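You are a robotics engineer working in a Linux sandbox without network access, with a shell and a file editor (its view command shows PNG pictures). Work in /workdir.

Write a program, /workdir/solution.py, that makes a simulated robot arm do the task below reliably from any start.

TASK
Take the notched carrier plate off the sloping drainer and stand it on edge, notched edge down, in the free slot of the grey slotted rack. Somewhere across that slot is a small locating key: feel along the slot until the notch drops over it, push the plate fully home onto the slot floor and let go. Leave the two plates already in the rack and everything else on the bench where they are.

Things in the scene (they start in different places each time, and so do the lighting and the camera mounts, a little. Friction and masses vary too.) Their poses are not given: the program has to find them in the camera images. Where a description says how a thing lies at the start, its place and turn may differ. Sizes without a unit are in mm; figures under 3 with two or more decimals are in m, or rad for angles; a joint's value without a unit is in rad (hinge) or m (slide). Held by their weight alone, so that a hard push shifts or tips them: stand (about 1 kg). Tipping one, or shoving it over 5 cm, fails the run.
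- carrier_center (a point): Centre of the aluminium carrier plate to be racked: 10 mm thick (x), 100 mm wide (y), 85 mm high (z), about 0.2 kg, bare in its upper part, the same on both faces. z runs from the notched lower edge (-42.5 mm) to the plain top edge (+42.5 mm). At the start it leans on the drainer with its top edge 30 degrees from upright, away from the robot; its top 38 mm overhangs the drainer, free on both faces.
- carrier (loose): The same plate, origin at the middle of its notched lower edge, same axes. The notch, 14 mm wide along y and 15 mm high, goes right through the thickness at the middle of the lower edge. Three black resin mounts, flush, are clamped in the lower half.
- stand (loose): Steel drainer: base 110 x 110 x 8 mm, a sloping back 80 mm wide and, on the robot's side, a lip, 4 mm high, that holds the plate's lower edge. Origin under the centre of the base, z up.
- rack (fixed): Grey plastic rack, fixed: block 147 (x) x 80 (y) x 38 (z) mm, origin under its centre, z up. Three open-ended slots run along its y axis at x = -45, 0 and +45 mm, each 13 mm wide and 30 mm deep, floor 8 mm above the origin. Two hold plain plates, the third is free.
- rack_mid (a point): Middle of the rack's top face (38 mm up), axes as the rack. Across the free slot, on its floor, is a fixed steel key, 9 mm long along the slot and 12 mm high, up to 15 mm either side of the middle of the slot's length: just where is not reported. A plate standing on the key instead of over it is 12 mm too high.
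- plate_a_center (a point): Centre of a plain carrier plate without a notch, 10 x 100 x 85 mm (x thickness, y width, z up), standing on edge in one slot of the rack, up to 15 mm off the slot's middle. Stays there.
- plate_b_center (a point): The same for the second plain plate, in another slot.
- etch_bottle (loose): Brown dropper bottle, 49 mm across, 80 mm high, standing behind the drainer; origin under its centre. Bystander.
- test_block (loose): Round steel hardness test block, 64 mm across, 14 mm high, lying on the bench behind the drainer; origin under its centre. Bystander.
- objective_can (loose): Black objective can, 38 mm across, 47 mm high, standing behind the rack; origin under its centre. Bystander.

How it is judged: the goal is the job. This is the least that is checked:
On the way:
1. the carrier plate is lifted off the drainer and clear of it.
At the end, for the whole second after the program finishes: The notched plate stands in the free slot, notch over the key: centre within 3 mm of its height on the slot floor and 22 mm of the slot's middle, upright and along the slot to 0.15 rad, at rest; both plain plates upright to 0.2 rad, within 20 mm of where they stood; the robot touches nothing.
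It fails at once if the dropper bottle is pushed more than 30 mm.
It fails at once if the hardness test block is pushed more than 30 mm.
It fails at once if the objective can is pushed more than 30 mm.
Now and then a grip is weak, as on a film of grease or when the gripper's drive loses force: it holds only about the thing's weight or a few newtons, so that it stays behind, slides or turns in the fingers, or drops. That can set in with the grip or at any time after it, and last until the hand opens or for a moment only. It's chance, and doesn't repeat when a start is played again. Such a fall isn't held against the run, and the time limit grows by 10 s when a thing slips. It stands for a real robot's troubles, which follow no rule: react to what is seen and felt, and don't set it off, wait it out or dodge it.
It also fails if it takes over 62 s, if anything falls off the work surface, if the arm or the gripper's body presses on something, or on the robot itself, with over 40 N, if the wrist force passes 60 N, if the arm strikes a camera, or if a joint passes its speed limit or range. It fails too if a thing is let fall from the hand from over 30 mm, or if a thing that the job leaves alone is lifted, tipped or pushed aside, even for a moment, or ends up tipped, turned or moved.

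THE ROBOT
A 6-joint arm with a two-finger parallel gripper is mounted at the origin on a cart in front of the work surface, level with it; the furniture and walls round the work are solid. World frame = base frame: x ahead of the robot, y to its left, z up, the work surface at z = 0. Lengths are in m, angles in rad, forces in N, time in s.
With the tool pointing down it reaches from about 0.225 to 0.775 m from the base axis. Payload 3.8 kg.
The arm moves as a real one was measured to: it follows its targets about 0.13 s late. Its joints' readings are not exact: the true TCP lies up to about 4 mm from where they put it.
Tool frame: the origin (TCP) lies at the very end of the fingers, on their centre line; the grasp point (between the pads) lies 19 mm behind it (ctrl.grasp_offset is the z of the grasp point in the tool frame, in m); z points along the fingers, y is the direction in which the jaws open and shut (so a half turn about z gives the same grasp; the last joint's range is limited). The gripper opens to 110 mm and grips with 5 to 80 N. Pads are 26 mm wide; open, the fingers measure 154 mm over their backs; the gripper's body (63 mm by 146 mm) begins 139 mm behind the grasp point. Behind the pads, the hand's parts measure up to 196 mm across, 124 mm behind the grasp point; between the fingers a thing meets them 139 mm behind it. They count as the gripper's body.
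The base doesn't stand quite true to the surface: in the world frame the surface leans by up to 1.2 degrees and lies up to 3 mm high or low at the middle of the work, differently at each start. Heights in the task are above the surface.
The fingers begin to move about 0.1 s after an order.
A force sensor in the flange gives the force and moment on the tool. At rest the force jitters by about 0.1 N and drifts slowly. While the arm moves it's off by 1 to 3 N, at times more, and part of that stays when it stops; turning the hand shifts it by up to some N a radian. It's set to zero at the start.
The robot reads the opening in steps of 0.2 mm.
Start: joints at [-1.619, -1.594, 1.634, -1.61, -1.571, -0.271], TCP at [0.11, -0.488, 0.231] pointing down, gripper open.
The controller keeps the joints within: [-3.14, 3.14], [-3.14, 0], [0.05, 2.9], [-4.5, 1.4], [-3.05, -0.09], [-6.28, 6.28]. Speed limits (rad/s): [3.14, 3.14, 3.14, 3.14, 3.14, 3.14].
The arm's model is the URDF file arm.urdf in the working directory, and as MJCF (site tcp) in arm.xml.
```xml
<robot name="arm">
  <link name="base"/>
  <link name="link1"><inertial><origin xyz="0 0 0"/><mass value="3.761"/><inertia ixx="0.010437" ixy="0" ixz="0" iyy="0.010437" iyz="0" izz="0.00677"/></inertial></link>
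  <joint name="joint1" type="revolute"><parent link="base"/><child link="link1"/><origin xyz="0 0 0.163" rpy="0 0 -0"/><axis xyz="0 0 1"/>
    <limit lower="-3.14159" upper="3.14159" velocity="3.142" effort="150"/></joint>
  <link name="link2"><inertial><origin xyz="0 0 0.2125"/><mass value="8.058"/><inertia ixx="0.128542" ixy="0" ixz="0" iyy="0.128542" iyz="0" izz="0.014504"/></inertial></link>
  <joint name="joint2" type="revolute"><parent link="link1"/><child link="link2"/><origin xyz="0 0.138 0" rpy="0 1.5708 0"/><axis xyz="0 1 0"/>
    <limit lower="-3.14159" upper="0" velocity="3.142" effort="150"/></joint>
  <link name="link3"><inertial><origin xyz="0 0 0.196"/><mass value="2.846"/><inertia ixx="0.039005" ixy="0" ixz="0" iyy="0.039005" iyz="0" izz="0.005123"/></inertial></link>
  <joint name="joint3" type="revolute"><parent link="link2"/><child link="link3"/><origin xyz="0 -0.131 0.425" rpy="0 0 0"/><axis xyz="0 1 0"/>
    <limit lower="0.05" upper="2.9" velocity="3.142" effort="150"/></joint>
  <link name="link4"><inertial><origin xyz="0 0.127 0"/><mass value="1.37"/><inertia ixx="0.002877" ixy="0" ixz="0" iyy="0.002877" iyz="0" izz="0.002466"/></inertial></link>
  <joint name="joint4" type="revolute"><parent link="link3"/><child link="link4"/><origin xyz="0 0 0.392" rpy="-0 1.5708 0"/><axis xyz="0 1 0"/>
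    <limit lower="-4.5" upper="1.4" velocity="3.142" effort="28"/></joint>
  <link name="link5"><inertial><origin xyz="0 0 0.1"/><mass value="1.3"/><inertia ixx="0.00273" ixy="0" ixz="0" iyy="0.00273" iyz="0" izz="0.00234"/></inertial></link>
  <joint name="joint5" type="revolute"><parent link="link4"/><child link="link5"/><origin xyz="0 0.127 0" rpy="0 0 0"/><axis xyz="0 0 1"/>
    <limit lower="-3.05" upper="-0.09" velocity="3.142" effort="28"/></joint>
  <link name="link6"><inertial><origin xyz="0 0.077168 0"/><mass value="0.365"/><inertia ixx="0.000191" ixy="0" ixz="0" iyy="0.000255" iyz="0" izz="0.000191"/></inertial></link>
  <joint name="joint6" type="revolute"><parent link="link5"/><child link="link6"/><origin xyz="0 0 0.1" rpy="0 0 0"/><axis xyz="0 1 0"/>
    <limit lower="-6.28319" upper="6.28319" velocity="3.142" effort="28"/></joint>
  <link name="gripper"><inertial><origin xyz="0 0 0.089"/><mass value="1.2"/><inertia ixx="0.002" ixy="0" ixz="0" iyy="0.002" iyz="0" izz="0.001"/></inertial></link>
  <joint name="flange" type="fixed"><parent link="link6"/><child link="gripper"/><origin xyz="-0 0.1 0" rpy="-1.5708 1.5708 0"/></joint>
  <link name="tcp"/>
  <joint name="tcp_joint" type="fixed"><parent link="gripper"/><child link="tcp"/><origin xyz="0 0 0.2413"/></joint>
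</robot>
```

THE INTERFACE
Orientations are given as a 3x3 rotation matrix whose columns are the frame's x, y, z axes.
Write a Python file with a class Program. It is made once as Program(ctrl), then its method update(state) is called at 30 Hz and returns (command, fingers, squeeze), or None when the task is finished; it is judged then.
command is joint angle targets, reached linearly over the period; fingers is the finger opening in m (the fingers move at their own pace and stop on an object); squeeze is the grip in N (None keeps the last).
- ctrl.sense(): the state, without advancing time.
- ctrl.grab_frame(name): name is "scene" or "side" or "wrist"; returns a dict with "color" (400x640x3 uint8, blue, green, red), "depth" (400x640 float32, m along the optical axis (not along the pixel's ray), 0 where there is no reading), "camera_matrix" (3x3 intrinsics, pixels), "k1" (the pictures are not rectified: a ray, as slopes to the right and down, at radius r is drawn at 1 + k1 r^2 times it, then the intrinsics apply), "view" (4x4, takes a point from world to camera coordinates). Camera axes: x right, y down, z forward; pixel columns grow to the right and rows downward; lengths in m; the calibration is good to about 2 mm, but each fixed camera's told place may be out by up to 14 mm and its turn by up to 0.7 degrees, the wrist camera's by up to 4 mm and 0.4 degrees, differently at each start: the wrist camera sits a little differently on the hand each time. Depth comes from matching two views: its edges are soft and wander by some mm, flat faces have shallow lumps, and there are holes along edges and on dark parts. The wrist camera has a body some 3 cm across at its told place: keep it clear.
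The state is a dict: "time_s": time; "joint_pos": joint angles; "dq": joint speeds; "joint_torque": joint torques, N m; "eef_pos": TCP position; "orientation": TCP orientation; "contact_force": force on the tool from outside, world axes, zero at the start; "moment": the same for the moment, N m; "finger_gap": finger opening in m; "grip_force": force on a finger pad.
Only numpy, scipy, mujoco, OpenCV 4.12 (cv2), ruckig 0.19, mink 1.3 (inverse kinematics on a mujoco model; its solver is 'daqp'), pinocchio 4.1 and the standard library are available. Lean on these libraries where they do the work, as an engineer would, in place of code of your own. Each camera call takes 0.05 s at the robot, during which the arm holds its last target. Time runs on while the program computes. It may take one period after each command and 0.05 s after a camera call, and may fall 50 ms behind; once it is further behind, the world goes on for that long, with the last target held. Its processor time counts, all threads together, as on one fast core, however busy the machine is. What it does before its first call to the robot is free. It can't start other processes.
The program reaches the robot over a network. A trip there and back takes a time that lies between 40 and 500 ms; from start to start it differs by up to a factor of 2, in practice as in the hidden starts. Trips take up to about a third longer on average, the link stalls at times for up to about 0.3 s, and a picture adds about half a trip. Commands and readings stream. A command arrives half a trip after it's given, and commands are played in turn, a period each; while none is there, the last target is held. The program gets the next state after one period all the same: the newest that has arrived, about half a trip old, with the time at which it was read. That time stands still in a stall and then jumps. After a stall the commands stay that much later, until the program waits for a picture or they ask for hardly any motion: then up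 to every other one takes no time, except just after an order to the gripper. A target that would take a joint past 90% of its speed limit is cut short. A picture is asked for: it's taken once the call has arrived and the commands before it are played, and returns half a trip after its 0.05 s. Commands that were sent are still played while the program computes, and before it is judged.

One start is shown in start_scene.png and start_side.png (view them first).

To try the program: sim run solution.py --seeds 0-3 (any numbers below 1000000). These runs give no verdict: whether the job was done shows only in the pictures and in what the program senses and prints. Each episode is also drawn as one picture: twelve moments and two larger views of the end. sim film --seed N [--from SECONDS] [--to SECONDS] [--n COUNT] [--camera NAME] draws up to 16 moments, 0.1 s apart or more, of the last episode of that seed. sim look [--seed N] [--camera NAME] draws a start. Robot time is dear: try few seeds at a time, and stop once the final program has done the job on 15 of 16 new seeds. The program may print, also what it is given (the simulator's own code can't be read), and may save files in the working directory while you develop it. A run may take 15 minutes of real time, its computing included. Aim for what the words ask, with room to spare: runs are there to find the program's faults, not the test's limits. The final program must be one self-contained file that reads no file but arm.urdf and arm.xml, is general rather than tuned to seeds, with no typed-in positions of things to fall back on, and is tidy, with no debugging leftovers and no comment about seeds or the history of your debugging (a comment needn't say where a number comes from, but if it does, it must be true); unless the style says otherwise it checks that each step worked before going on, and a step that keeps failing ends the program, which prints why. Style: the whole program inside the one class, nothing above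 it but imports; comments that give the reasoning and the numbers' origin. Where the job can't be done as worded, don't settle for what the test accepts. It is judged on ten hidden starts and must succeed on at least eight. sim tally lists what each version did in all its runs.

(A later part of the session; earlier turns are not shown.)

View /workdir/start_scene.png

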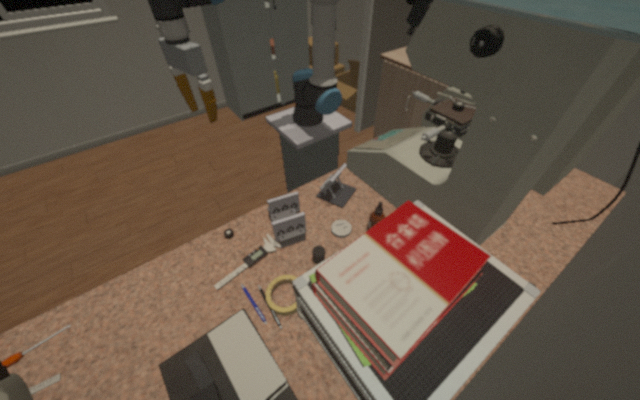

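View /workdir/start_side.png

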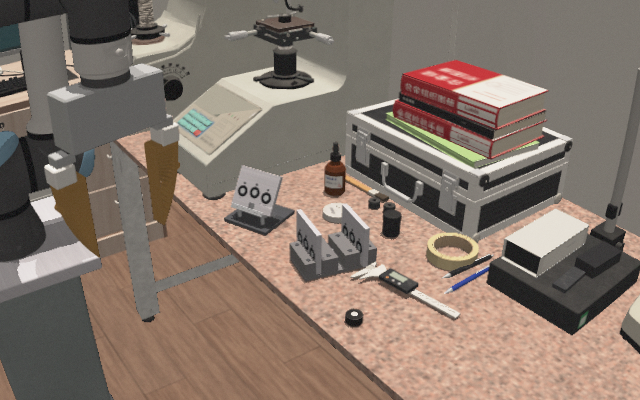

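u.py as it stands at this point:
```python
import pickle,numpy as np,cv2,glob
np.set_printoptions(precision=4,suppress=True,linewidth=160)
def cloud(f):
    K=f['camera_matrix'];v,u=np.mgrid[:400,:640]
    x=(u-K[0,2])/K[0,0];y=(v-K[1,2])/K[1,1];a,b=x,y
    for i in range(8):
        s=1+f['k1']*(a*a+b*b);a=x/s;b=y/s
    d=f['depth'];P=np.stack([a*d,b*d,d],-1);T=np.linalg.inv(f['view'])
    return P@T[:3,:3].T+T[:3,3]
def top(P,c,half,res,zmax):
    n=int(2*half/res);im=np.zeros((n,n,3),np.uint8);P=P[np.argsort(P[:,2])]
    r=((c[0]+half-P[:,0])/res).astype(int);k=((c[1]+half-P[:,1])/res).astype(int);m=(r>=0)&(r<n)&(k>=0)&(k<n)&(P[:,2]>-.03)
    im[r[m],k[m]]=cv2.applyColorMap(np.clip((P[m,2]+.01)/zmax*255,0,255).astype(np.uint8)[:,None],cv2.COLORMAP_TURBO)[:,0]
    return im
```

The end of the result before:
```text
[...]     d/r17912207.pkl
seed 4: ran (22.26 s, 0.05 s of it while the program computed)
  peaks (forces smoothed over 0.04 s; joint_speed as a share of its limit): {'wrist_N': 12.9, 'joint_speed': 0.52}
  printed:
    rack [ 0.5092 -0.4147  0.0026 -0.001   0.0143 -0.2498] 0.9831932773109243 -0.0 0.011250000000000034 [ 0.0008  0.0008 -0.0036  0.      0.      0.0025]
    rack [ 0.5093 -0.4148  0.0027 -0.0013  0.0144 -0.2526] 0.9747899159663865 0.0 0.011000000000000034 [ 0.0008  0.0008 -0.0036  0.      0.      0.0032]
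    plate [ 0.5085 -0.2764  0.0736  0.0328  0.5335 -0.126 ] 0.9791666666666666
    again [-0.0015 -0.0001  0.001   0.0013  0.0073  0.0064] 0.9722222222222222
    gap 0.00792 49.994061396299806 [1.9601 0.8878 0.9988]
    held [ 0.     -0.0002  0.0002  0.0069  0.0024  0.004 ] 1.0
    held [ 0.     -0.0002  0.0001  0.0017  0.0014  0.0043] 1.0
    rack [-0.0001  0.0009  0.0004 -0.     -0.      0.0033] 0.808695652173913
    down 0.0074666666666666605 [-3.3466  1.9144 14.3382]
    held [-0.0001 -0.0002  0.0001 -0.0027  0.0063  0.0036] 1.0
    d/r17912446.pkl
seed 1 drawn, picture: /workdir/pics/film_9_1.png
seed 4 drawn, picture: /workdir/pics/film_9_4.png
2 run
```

View /workdir/pics/film_9_1.png

```bash
cd /workdir; cat > show.py <<'E'
from u import *
import sys
o=pickle.load(open(sys.argv[1],'rb'));im=[f['color'].copy() for n,f,_,_ in o['frames']]
for i,x in zip(im,o['frames']): cv2.putText(i,'%.1f'%x[2]['time_s'],(5,20),0,.7,(0,255,0),2)
if len(sys.argv)>2: im=im[int(sys.argv[2]):int(sys.argv[3])]
while len(im)%3: im.append(im[0]*0)
cv2.imwrite('m.png',np.vstack([np.hstack(im[i:i+3]) for i in range(0,len(im),3)]))
E
python show.py d/r17912207.pkl; cat > lg.py <<'E'
from u import *
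import sys
o=pickle.load(open(sys.argv[1],'rb'));a,b,k=float(sys.argv[2]),float(sys.argv[3]),int(sys.argv[4])
for st,T,op in o['log'][::k]:
    if a<=st['time_s']<=b: print('%.2f'%st['time_s'],(st['eef_pos']*1e3).round(2),((T[:3,3]-st['eef_pos'])*1e3).round(2),st['contact_force'].round(1),st['moment'].round(2),op,round(st['finger_gap']*1e3,1),round(st['grip_force'],1))
E
python lg.py d/r17912207.pkl 8.5 21 3
```

View /workdir/m.png

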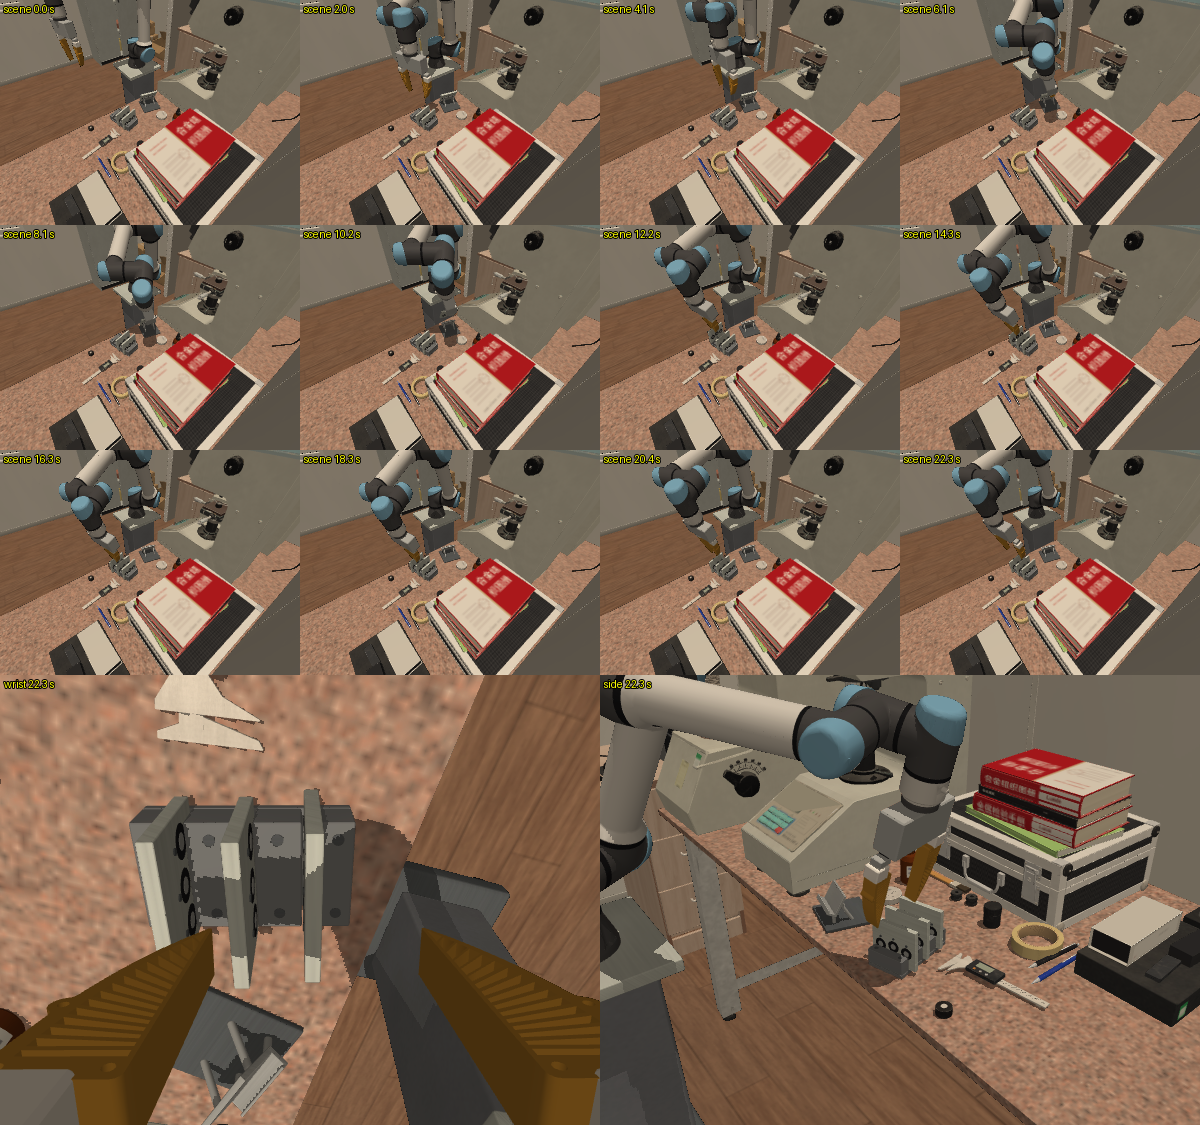

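```text
8.55 [ 475.77 -218.9    81.71] [-0.06 -0.01  0.05] [-1.5 -2.5 -3.7] [-1.08 -1.24 -0.07] 0 7.9 50.0
8.65 [ 475.77 -218.9    81.71] [ 0.96 -0.3   2.13] [-1.5 -2.5 -4. ] [-1.08 -1.25 -0.06] 0 7.9 50.0
8.76 [ 475.84 -218.88   81.92] [ 4.44 -1.31  9.1 ] [-2.3 -2.4 -6.1] [-1.37 -1.33  0.04] 0 7.9 50.0
8.86 [ 477.05 -219.23   84.52] [ 7.59 -2.19 15.35] [-2.8 -2.9 -6.3] [-1.38 -1.33  0.05] 0 7.9 50.0
8.95 [ 479.97 -220.09   90.37] [ 8.05 -2.28 16.36] [-2.8 -2.4 -7. ] [-1.36 -1.32  0.05] 0 7.9 50.0
9.05 [ 484.04 -221.3    98.45] [ 4.84 -1.32 10.03] [-1.5 -2.6 -6. ] [-1.33 -1.32  0.03] 0 7.9 50.0
9.15 [ 487.3  -222.26  104.9 ] [ 1.59 -0.36  3.6 ] [-1.6 -2.9 -4.8] [-1.31 -1.34  0.01] 0 7.9 50.0
9.26 [ 488.63 -222.61  107.65] [ 0.26 -0.02  0.85] [-2.2 -2.3 -5.7] [-1.34 -1.33  0.02] 0 7.9 50.0
9.35 [ 488.84 -222.63  108.18] [0.05 0.01 0.32] [-2.4 -2.3 -6.1] [-1.33 -1.33  0.04] 0 7.9 50.0
9.45 [ 488.88 -222.63  108.31] [0.01 0.01 0.22] [-2.4 -2.4 -6.1] [-1.36 -1.32  0.05] 0 7.9 50.0
9.68 [ 488.89 -222.64  108.36] [-0.01  0.02  2.51] [-2.4 -2.3 -6.2] [-1.34 -1.32  0.03] 0 7.9 50.0
9.78 [ 488.86 -222.61  108.65] [ 0.03 -0.02 11.78] [-2.8 -2.4 -6.3] [-1.37 -1.37  0.05] 0 7.9 50.0
9.88 [ 488.78 -222.53  112.27] [ 0.11 -0.09 23.01] [-2.3 -2.7 -7.5] [-1.41 -1.41  0.02] 0 7.9 50.0
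9.97 [ 488.79 -222.55  120.88] [ 0.1  -0.07 28.55] [-2.5 -2.5 -7.4] [-1.4  -1.38  0.04] 0 7.9 50.0
10.07 [ 488.92 -222.66  134.48] [-0.03  0.04 22.67] [-1.5 -2.8 -5.9] [-1.34 -1.33  0.02] 0 7.9 50.0
10.18 [ 489.05 -222.77  147.53] [-0.16  0.15 10.96] [-1.7 -2.2 -4.8] [-1.26 -1.25  0.04] 0 7.9 50.0
10.28 [ 489.07 -222.78  155.23] [-0.23 -0.12  3.27] [-2.  -3.2 -5. ] [-1.26 -1.26  0.02] 0 7.9 50.0
10.38 [ 488.98 -222.74  157.71] [-0.71 -4.24  0.89] [-1.9 -2.6 -5.8] [-1.3  -1.32  0.04] 0 7.9 50.0
10.47 [ 488.84 -223.47  158.21] [ -2.35 -16.04   0.72] [-1.5 -1.8 -6.1] [-1.23 -1.36 -0.06] 0 7.9 50.0
10.58 [ 488.09 -228.9   158.4 ] [ -4.72 -32.53   1.09] [-1.3 -0.7 -6.5] [-1.13 -1.37 -0.09] 0 7.9 50.0
10.68 [ 486.5  -240.55  158.61] [ -7.37 -50.74   1.65] [-1.9 -1.4 -6.2] [-1.05 -1.34 -0.12] 0 7.9 50.0
10.78 [ 483.82 -260.52  159.13] [ -9.35 -63.55   1.97] [-1.6  0.1 -5.6] [-0.98 -1.27 -0.1 ] 0 7.9 50.0
10.88 [ 479.77 -290.43  159.85] [ -9.96 -66.52   2.09] [-1.  -1.6 -6. ] [-1.04 -1.1  -0.04] 0 7.9 50.0
10.98 [ 475.35 -322.11  160.7 ] [ -9.95 -65.88   2.04] [-0.2 -2.  -4.5] [-1.02 -0.9   0.  ] 0 7.9 50.0
11.07 [ 471.12 -351.9   161.55] [ -9.15 -60.23   1.82] [-1.5 -1.4 -3.3] [-1.   -0.73  0.03] 0 7.9 50.0
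11.18 [ 466.58 -382.48  162.35] [ -6.72 -44.45   1.4 ] [-0.6 -2.1 -4.1] [-1.11 -0.51  0.07] 0 7.9 50.0
11.28 [ 462.51 -408.79  163.05] [ -3.47 -23.96   0.85] [ 0.1 -1.9 -4. ] [-1.18 -0.32  0.06] 0 7.9 50.0
11.38 [ 460.21 -423.19  163.41] [ -1.28 -10.26   0.51] [ 0.5 -1.7 -3.8] [-1.16 -0.24  0.06] 0 7.9 50.0
11.48 [ 459.   -431.06  163.61] [-0.08 -2.38 -0.69] [ 0.5 -1.5 -4.2] [-1.02 -0.23  0.05] 0 7.9 50.0
11.58 [ 458.82 -432.98  163.61] [-0.04 -0.44 -7.54] [ 1.  -0.6 -4. ] [-0.9  -0.25  0.01] 0 7.9 50.0
11.68 [ 458.86 -433.38  162.23] [ -0.36   0.01 -19.59] [ 0.7 -1.  -3.5] [-0.83 -0.26 -0.01] 0 7.9 50.0
11.78 [ 458.85 -433.57  155.89] [ -0.65   0.25 -28.25] [ 0.6 -0.8 -2.9] [-0.82 -0.25  0.02] 0 7.9 50.0
11.88 [ 458.6  -433.52  143.88] [ -0.7    0.25 -30.94] [ 0.4 -0.6 -3.2] [-0.84 -0.27 -0.02] 0 7.9 50.0
11.97 [ 458.27 -433.41  129.5 ] [ -0.59   0.18 -27.22] [ 0.8 -1.8 -3.4] [-0.86 -0.28 -0.01] 0 7.9 50.0
12.07 [ 457.93 -433.27  115.23] [ -0.31   0.05 -16.17] [ 1.4 -0.3 -5.3] [-0.92 -0.29  0.01] 0 7.9 50.0
12.18 [ 457.57 -433.03  103.99] [ 0.05 -0.19 -5.06] [ 0.5 -0.6 -4.9] [-0.93 -0.3   0.01] 0 7.9 50.0
12.28 [ 457.51 -433.06  100.08] [ 0.11 -0.16 -1.15] [ 0.7 -0.7 -4.4] [-0.9  -0.29 -0.  ] 0 7.9 50.0
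12.38 [ 457.52 -433.11   98.94] [ 0.09 -0.11 -0.01] [ 0.7 -1.  -4. ] [-0.88 -0.28 -0.  ] 0 7.9 50.0
12.62 [ 457.56 -433.16   98.75] [ 0.04 -0.06 -0.82] [ 0.7 -0.8 -3.3] [-0.85 -0.28  0.01] 0 7.9 50.0
12.72 [ 457.57 -433.18   98.61] [-0.   -0.03 -2.17] [ 0.4 -0.9 -3.1] [-0.86 -0.27  0.  ] 0 7.9 50.0
12.81 [ 457.56 -433.18   97.72] [-0.02 -0.03 -2.78] [ 0.5 -0.6 -3.8] [-0.86 -0.27 -0.01] 0 7.9 50.0
12.91 [ 457.51 -433.16   96.32] [-0.01 -0.04 -2.88] [ 1.1 -0.7 -4.1] [-0.86 -0.26  0.01] 0 7.9 50.0
13.01 [ 457.48 -433.15   94.84] [-0.01 -0.05 -2.9 ] [ 0.7 -1.5 -3.5] [-0.86 -0.28 -0.01] 0 7.9 50.0
13.12 [ 457.45 -433.13   93.21] [-0.   -0.06 -2.78] [ 0.8 -0.6 -3.8] [-0.86 -0.28 -0.01] 0 7.9 50.0
13.21 [ 457.42 -433.13   91.83] [-0.   -0.05 -2.9 ] [ 0.5 -0.8 -3.2] [-0.86 -0.28  0.01] 0 7.9 50.0
13.31 [ 457.39 -433.13   90.4 ] [-0.   -0.05 -2.97] [ 1.  -0.4 -3.8] [-0.88 -0.28 -0.01] 0 7.9 50.0
13.41 [ 457.36 -433.12   88.95] [-0.01 -0.06 -3.02] [ 0.7 -1.  -3.9] [-0.87 -0.27 -0.  ] 0 7.9 50.0
13.51 [ 457.33 -433.12   87.46] [-0.01 -0.05 -3.03] [ 0.8 -0.4 -3.3] [-0.85 -0.29 -0.01] 0 7.9 50.0
13.61 [ 457.3  -433.11   85.97] [-0.   -0.05 -3.03] [ 0.9 -0.8 -4. ] [-0.86 -0.29  0.01] 0 7.9 50.0
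13.71 [ 457.26 -433.11   84.47] [-0.   -0.05 -3.03] [ 0.7 -0.5 -4.1] [-0.87 -0.28 -0.01] 0 7.9 50.0
13.81 [ 457.24 -433.1    82.97] [-0.01 -0.05 -3.03] [ 1.2 -0.8 -4.3] [-0.88 -0.29  0.01] 0 7.9 50.0
13.92 [ 457.2  -433.1    81.35] [-0.   -0.05 -2.91] [ 0.5 -0.4 -4.2] [-0.85 -0.29 -0.  ] 0 7.9 50.0
14.01 [ 457.17 -433.09   79.97] [-0.   -0.05 -3.03] [ 1.  -0.8 -4. ] [-0.87 -0.27  0.  ] 0 7.9 50.0
14.11 [ 457.15 -433.08   78.47] [-0.01 -0.06 -3.03] [ 0.8 -0.9 -3.7] [-0.87 -0.28  0.  ] 0 7.9 50.0
14.21 [ 457.11 -433.08   76.97] [-0.   -0.06 -3.03] [ 1.  -0.6 -3.6] [-0.87 -0.28 -0.01] 0 7.9 50.0
14.32 [ 457.08 -433.07   75.35] [-0.   -0.05 -2.91] [ 0.3 -0.8 -4. ] [-0.88 -0.27 -0.01] 0 7.9 50.0
14.41 [ 457.05 -433.06   73.96] [-0.   -0.06 -3.03] [ 0.4 -0.5 -4. ] [-0.89 -0.27  0.01] 0 7.9 50.0
14.51 [ 457.02 -433.05   72.46] [-0.   -0.06 -3.02] [ 0.7 -0.3 -4.2] [-0.87 -0.27  0.02] 0 7.9 50.0
14.61 [ 456.99 -433.05   70.97] [-0.   -0.06 -3.03] [ 0.9 -0.4 -3.9] [-0.89 -0.29 -0.02] 0 7.9 50.0
14.71 [ 456.96 -433.05   69.47] [-0.   -0.06 -3.03] [ 0.9 -0.5 -3.8] [-0.87 -0.29 -0.02] 0 7.9 50.0
14.81 [ 456.93 -433.04   67.96] [ 0.01 -0.06 -2.29] [ 0.9 -0.8 -4.1] [-0.87 -0.27  0.  ] 0 7.9 50.0
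14.91 [ 456.89 -433.02   66.51] [ 0.04 -0.08 -1.24] [ 0.4 -0.5 -3.8] [-0.88 -0.29  0.01] 0 7.9 50.0
15.01 [ 456.87 -433.01   65.65] [ 0.06 -0.09 -0.78] [ 0.7 -1.2 -3.9] [-0.89 -0.27 -0.01] 0 7.9 50.0
15.11 [ 456.87 -433.03   65.16] [ 0.05 -0.07 -0.69] [ 0.6 -1.3 -3.8] [-0.86 -0.29  0.01] 0 7.9 50.0
15.21 [ 456.86 -433.02   64.75] [ 0.05 -0.07 -0.68] [ 0.5 -1.2 -4. ] [-0.87 -0.27  0.01] 0 7.9 50.0
15.31 [ 456.85 -433.02   64.34] [ 0.05 -0.07 -0.67] [ 0.6 -0.7 -4.2] [-0.88 -0.29  0.01] 0 7.9 50.0
15.42 [ 456.84 -433.03   63.91] [ 0.05 -0.07 -0.64] [ 0.9 -1.  -3.9] [-0.86 -0.26  0.01] 0 7.9 50.0
15.52 [ 456.83 -433.02   63.5 ] [ 0.05 -0.07 -0.63] [ 0.9 -0.9 -4. ] [-0.86 -0.28 -0.  ] 0 7.9 50.0
15.61 [ 456.83 -433.02   63.15] [ 0.04 -0.07 -0.68] [ 0.7 -0.9 -4.2] [-0.87 -0.28 -0.01] 0 7.9 50.0
15.71 [ 456.82 -433.02   62.79] [ 0.05 -0.07 -0.72] [ 0.3 -0.8 -4.2] [-0.87 -0.29  0.  ] 0 7.9 50.0
15.81 [ 456.82 -433.02   62.46] [ 0.04 -0.07 -0.79] [ 0.7 -0.6 -4.1] [-0.89 -0.27  0.  ] 0 7.9 50.0
15.91 [ 456.83 -433.03   62.28] [ 0.02 -0.05 -1.01] [-0.5  0.5  1. ] [-0.13  0.14  0.04] 0 7.9 50.0
16.01 [ 456.85 -433.04   62.22] [ 0.   -0.04 -1.21] [-1.2  0.9  5.5] [0.51 0.53 0.09] 0 7.9 50.0
16.11 [ 456.86 -433.06   62.15] [-0.02 -0.02 -1.14] [-1.9  1.5 10. ] [1.15 0.87 0.11] 0 7.9 50.0
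16.21 [ 456.88 -433.07   62.12] [-0.04 -0.01 -1.11] [-2.3  2.1 12.4] [1.54 1.12 0.15] 0 7.9 50.0
16.31 [ 456.89 -433.07   62.11] [-0.05 -0.01 -1.1 ] [-2.5  2.4 12.8] [1.61 1.16 0.13] 0 7.9 50.0
16.41 [ 456.89 -433.07   62.11] [-0.05 -0.02 -1.1 ] [-2.6  2.4 13.1] [1.62 1.18 0.15] 0 7.9 50.0
16.52 [ 456.89 -433.07   62.11] [-0.05 -0.02 -1.11] [-2.5  2.4 12.7] [1.62 1.17 0.15] 0 7.9 50.0
16.62 [ 456.89 -433.07   62.11] [-0.05 -0.01 -1.11] [-2.4  2.7 13. ] [1.62 1.18 0.15] 0 7.9 50.0
16.71 [ 456.89 -433.07   62.11] [-0.05 -0.02 -1.11] [-2.4  2.5 12.7] [1.62 1.18 0.14] 0 7.9 50.0
16.81 [ 456.89 -433.07   62.11] [-0.05 -0.01 -1.11] [-2.5  2.6 12.9] [1.63 1.17 0.15] 0 7.9 50.0
16.92 [ 456.89 -433.08   62.11] [-0.04 -0.01 -1.11] [-2.5  2.4 12.9] [1.62 1.18 0.14] 0 7.9 50.0
17.01 [ 456.89 -433.07   62.11] [-0.05 -0.01 -1.11] [-2.5  2.4 12.8] [1.62 1.17 0.14] 0 7.9 50.0
17.11 [ 456.89 -433.08   62.11] [-0.04 -0.01 -1.11] [-2.5  2.3 13. ] [1.62 1.16 0.15] 0 7.9 50.0
17.22 [ 456.89 -433.07   62.11] [-0.05 -0.02 -1.11] [-2.5  2.4 13. ] [1.62 1.18 0.14] 0 7.9 50.0
17.32 [ 456.89 -433.07   62.11] [-0.05 -0.02 -1.11] [-2.5  2.5 13. ] [1.61 1.17 0.15] 0 7.9 50.0
17.42 [ 456.89 -433.07   62.11] [-0.05 -0.02 -1.11] [-2.6  2.6 12.8] [1.62 1.18 0.16] 0 7.9 50.0
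17.51 [ 456.89 -433.07   62.11] [-0.05 -0.02 -1.11] [-2.5  2.5 12.6] [1.62 1.16 0.13] 0 7.9 50.0
17.61 [ 456.89 -433.07   62.11] [-0.05 -0.02 -1.11] [-2.6  2.5 12.9] [1.62 1.16 0.14] 0 7.9 50.0
17.71 [ 456.89 -433.07   62.11] [-0.05 -0.01 -1.11] [-2.5  2.4 12.8] [1.62 1.16 0.15] 0 7.9 50.0
17.82 [ 456.89 -433.07   62.11] [-0.05 -0.02 -1.11] [-2.6  2.4 12.7] [1.62 1.16 0.14] 0 7.9 50.0
17.92 [ 456.89 -433.07   62.11] [-0.05 -0.01 -1.11] [-2.2  2.6 12.9] [1.61 1.17 0.14] 0 7.9 50.0
18.01 [ 456.89 -433.07   62.11] [-0.05 -0.01 -1.11] [-2.4  2.5 12.9] [1.61 1.16 0.15] 0 7.9 50.0
18.12 [ 456.89 -433.07   62.11] [-0.05 -0.01 -1.11] [-2.3  2.4 12.9] [1.62 1.17 0.15] 0 7.9 50.0
18.22 [ 456.89 -433.07   62.11] [-0.05 -0.02 -1.11] [-2.4  2.6 13. ] [1.61 1.17 0.13] 0 7.9 50.0
18.31 [ 456.89 -433.07   62.11] [-0.05 -0.02 -1.11] [-2.4  2.3 12.9] [1.6  1.17 0.14] 0 7.9 50.0
18.41 [ 456.89 -433.07   62.11] [-0.05 -0.02 -1.11] [-2.4  2.3 13. ] [1.64 1.17 0.14] 0 7.9 50.0
18.51 [ 456.89 -433.07   62.11] [-0.05 -0.02 -1.11] [-2.5  2.3 12.9] [1.61 1.17 0.15] 0 7.9 50.0
18.62 [ 456.89 -433.07   62.11] [-0.05 -0.02 -1.11] [-2.2  2.7 12.8] [1.62 1.16 0.14] 0.022 7.9 50.0
18.85 [ 456.89 -433.08   62.11] [-0.04 -0.01 -1.11] [-2.2  2.6 13. ] [1.61 1.18 0.13] 0.022 7.9 50.0
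18.95 [ 456.95 -433.16   61.59] [-0.1   0.08 -0.59] [ 1.  -1.3 -2.3] [-0.76 -0.24 -0.  ] 0.022 16.6 0.0
19.04 [ 456.85 -433.08   61.08] [-0.   -0.   -0.07] [ 0.8 -1.3 -2. ] [-0.68 -0.23  0.01] 0.022 21.1 0.0
19.14 [ 456.85 -433.09   61.01] [-0.    0.   -0.01] [ 0.9 -1.2 -1.7] [-0.69 -0.23  0.  ] 0.022 21.8 0.0
19.24 [ 456.85 -433.08   61.01] [-0. -0. -0.] [ 0.8 -0.9 -1.8] [-0.7  -0.23  0.01] 0.022 22.1 0.0
19.34 [ 456.85 -433.08   61.01] [-0. -0. -0.] [ 0.7 -1.1 -1.9] [-0.7  -0.23 -0.  ] 0.022 22.1 0.0
19.44 [ 456.85 -433.08   61.01] [-0.   -0.    0.04] [ 0.8 -1.  -2. ] [-0.68 -0.24  0.  ] 0.022 22.1 0.0
19.55 [ 456.85 -433.08   61.01] [-0.   -0.    2.37] [ 0.8 -1.  -1.8] [-0.72 -0.23  0.01] 0.022 22.1 0.0
19.65 [ 456.81 -433.03   61.29] [ 0.04 -0.05 11.57] [ 0.6 -1.1 -2.1] [-0.74 -0.25  0.01] 0.022 22.1 0.0
19.75 [ 456.73 -432.92   64.32] [ 0.11 -0.16 22.97] [ 0.6 -1.5 -3.2] [-0.77 -0.23 -0.01] 0.022 22.1 0.0
19.85 [ 456.74 -432.93   73.31] [ 0.11 -0.16 28.94] [ 0.9 -1.  -3.3] [-0.74 -0.24 -0.01] 0.022 22.1 0.0
19.94 [ 456.83 -433.07   85.51] [ 0.02 -0.02 29.41] [ 0.8 -0.9 -2.3] [-0.71 -0.23 -0.01] 0.022 22.1 0.0
20.05 [ 456.92 -433.19  101.13] [-0.07  0.11 19.3 ] [ 0.  -0.8 -2.1] [-0.7  -0.22  0.01] 0.022 22.1 0.0
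20.14 [ 456.99 -433.3   112.26] [-0.14  0.21  8.74] [ 0.4 -0.4 -0.9] [-0.68 -0.22  0.  ] 0.022 22.1 0.0
20.25 [ 456.99 -433.29  119.05] [-0.14  0.2   1.96] [ 0.9 -0.7 -1.8] [-0.67 -0.23 -0.01] 0.11 22.1 0.0
20.35 [ 456.92 -433.17  120.65] [-0.07  0.08  0.36] [ 0.9 -0.7 -2.4] [-0.71 -0.24 -0.  ] 0.11 23.5 0.0
20.44 [ 456.87 -433.11  120.93] [-0.02  0.03  0.08] [ 1.1 -0.5 -2.5] [-0.71 -0.23  0.01] 0.11 51.1 0.0
20.54 [ 456.85 -433.1   120.99] [-0.    0.01  0.01] [ 1.  -0.6 -2.4] [-0.72 -0.25 -0.02] 0.11 91.4 0.0
20.65 [ 456.85 -433.09  121.  ] [-0.  0.  0.] [ 1.  -0.7 -2.6] [-0.72 -0.22 -0.  ] 0.11 108.0 0.0
20.75 [ 456.85 -433.08  121.  ] [ 0. -0.  0.] [ 1.  -0.9 -2.5] [-0.7  -0.23 -0.02] 0.11 109.7 0.0
20.85 [ 456.85 -433.08  121.  ] [ 0. -0.  0.] [ 0.9 -0.8 -2.4] [-0.71 -0.24 -0.01] 0.11 109.9 0.0
```

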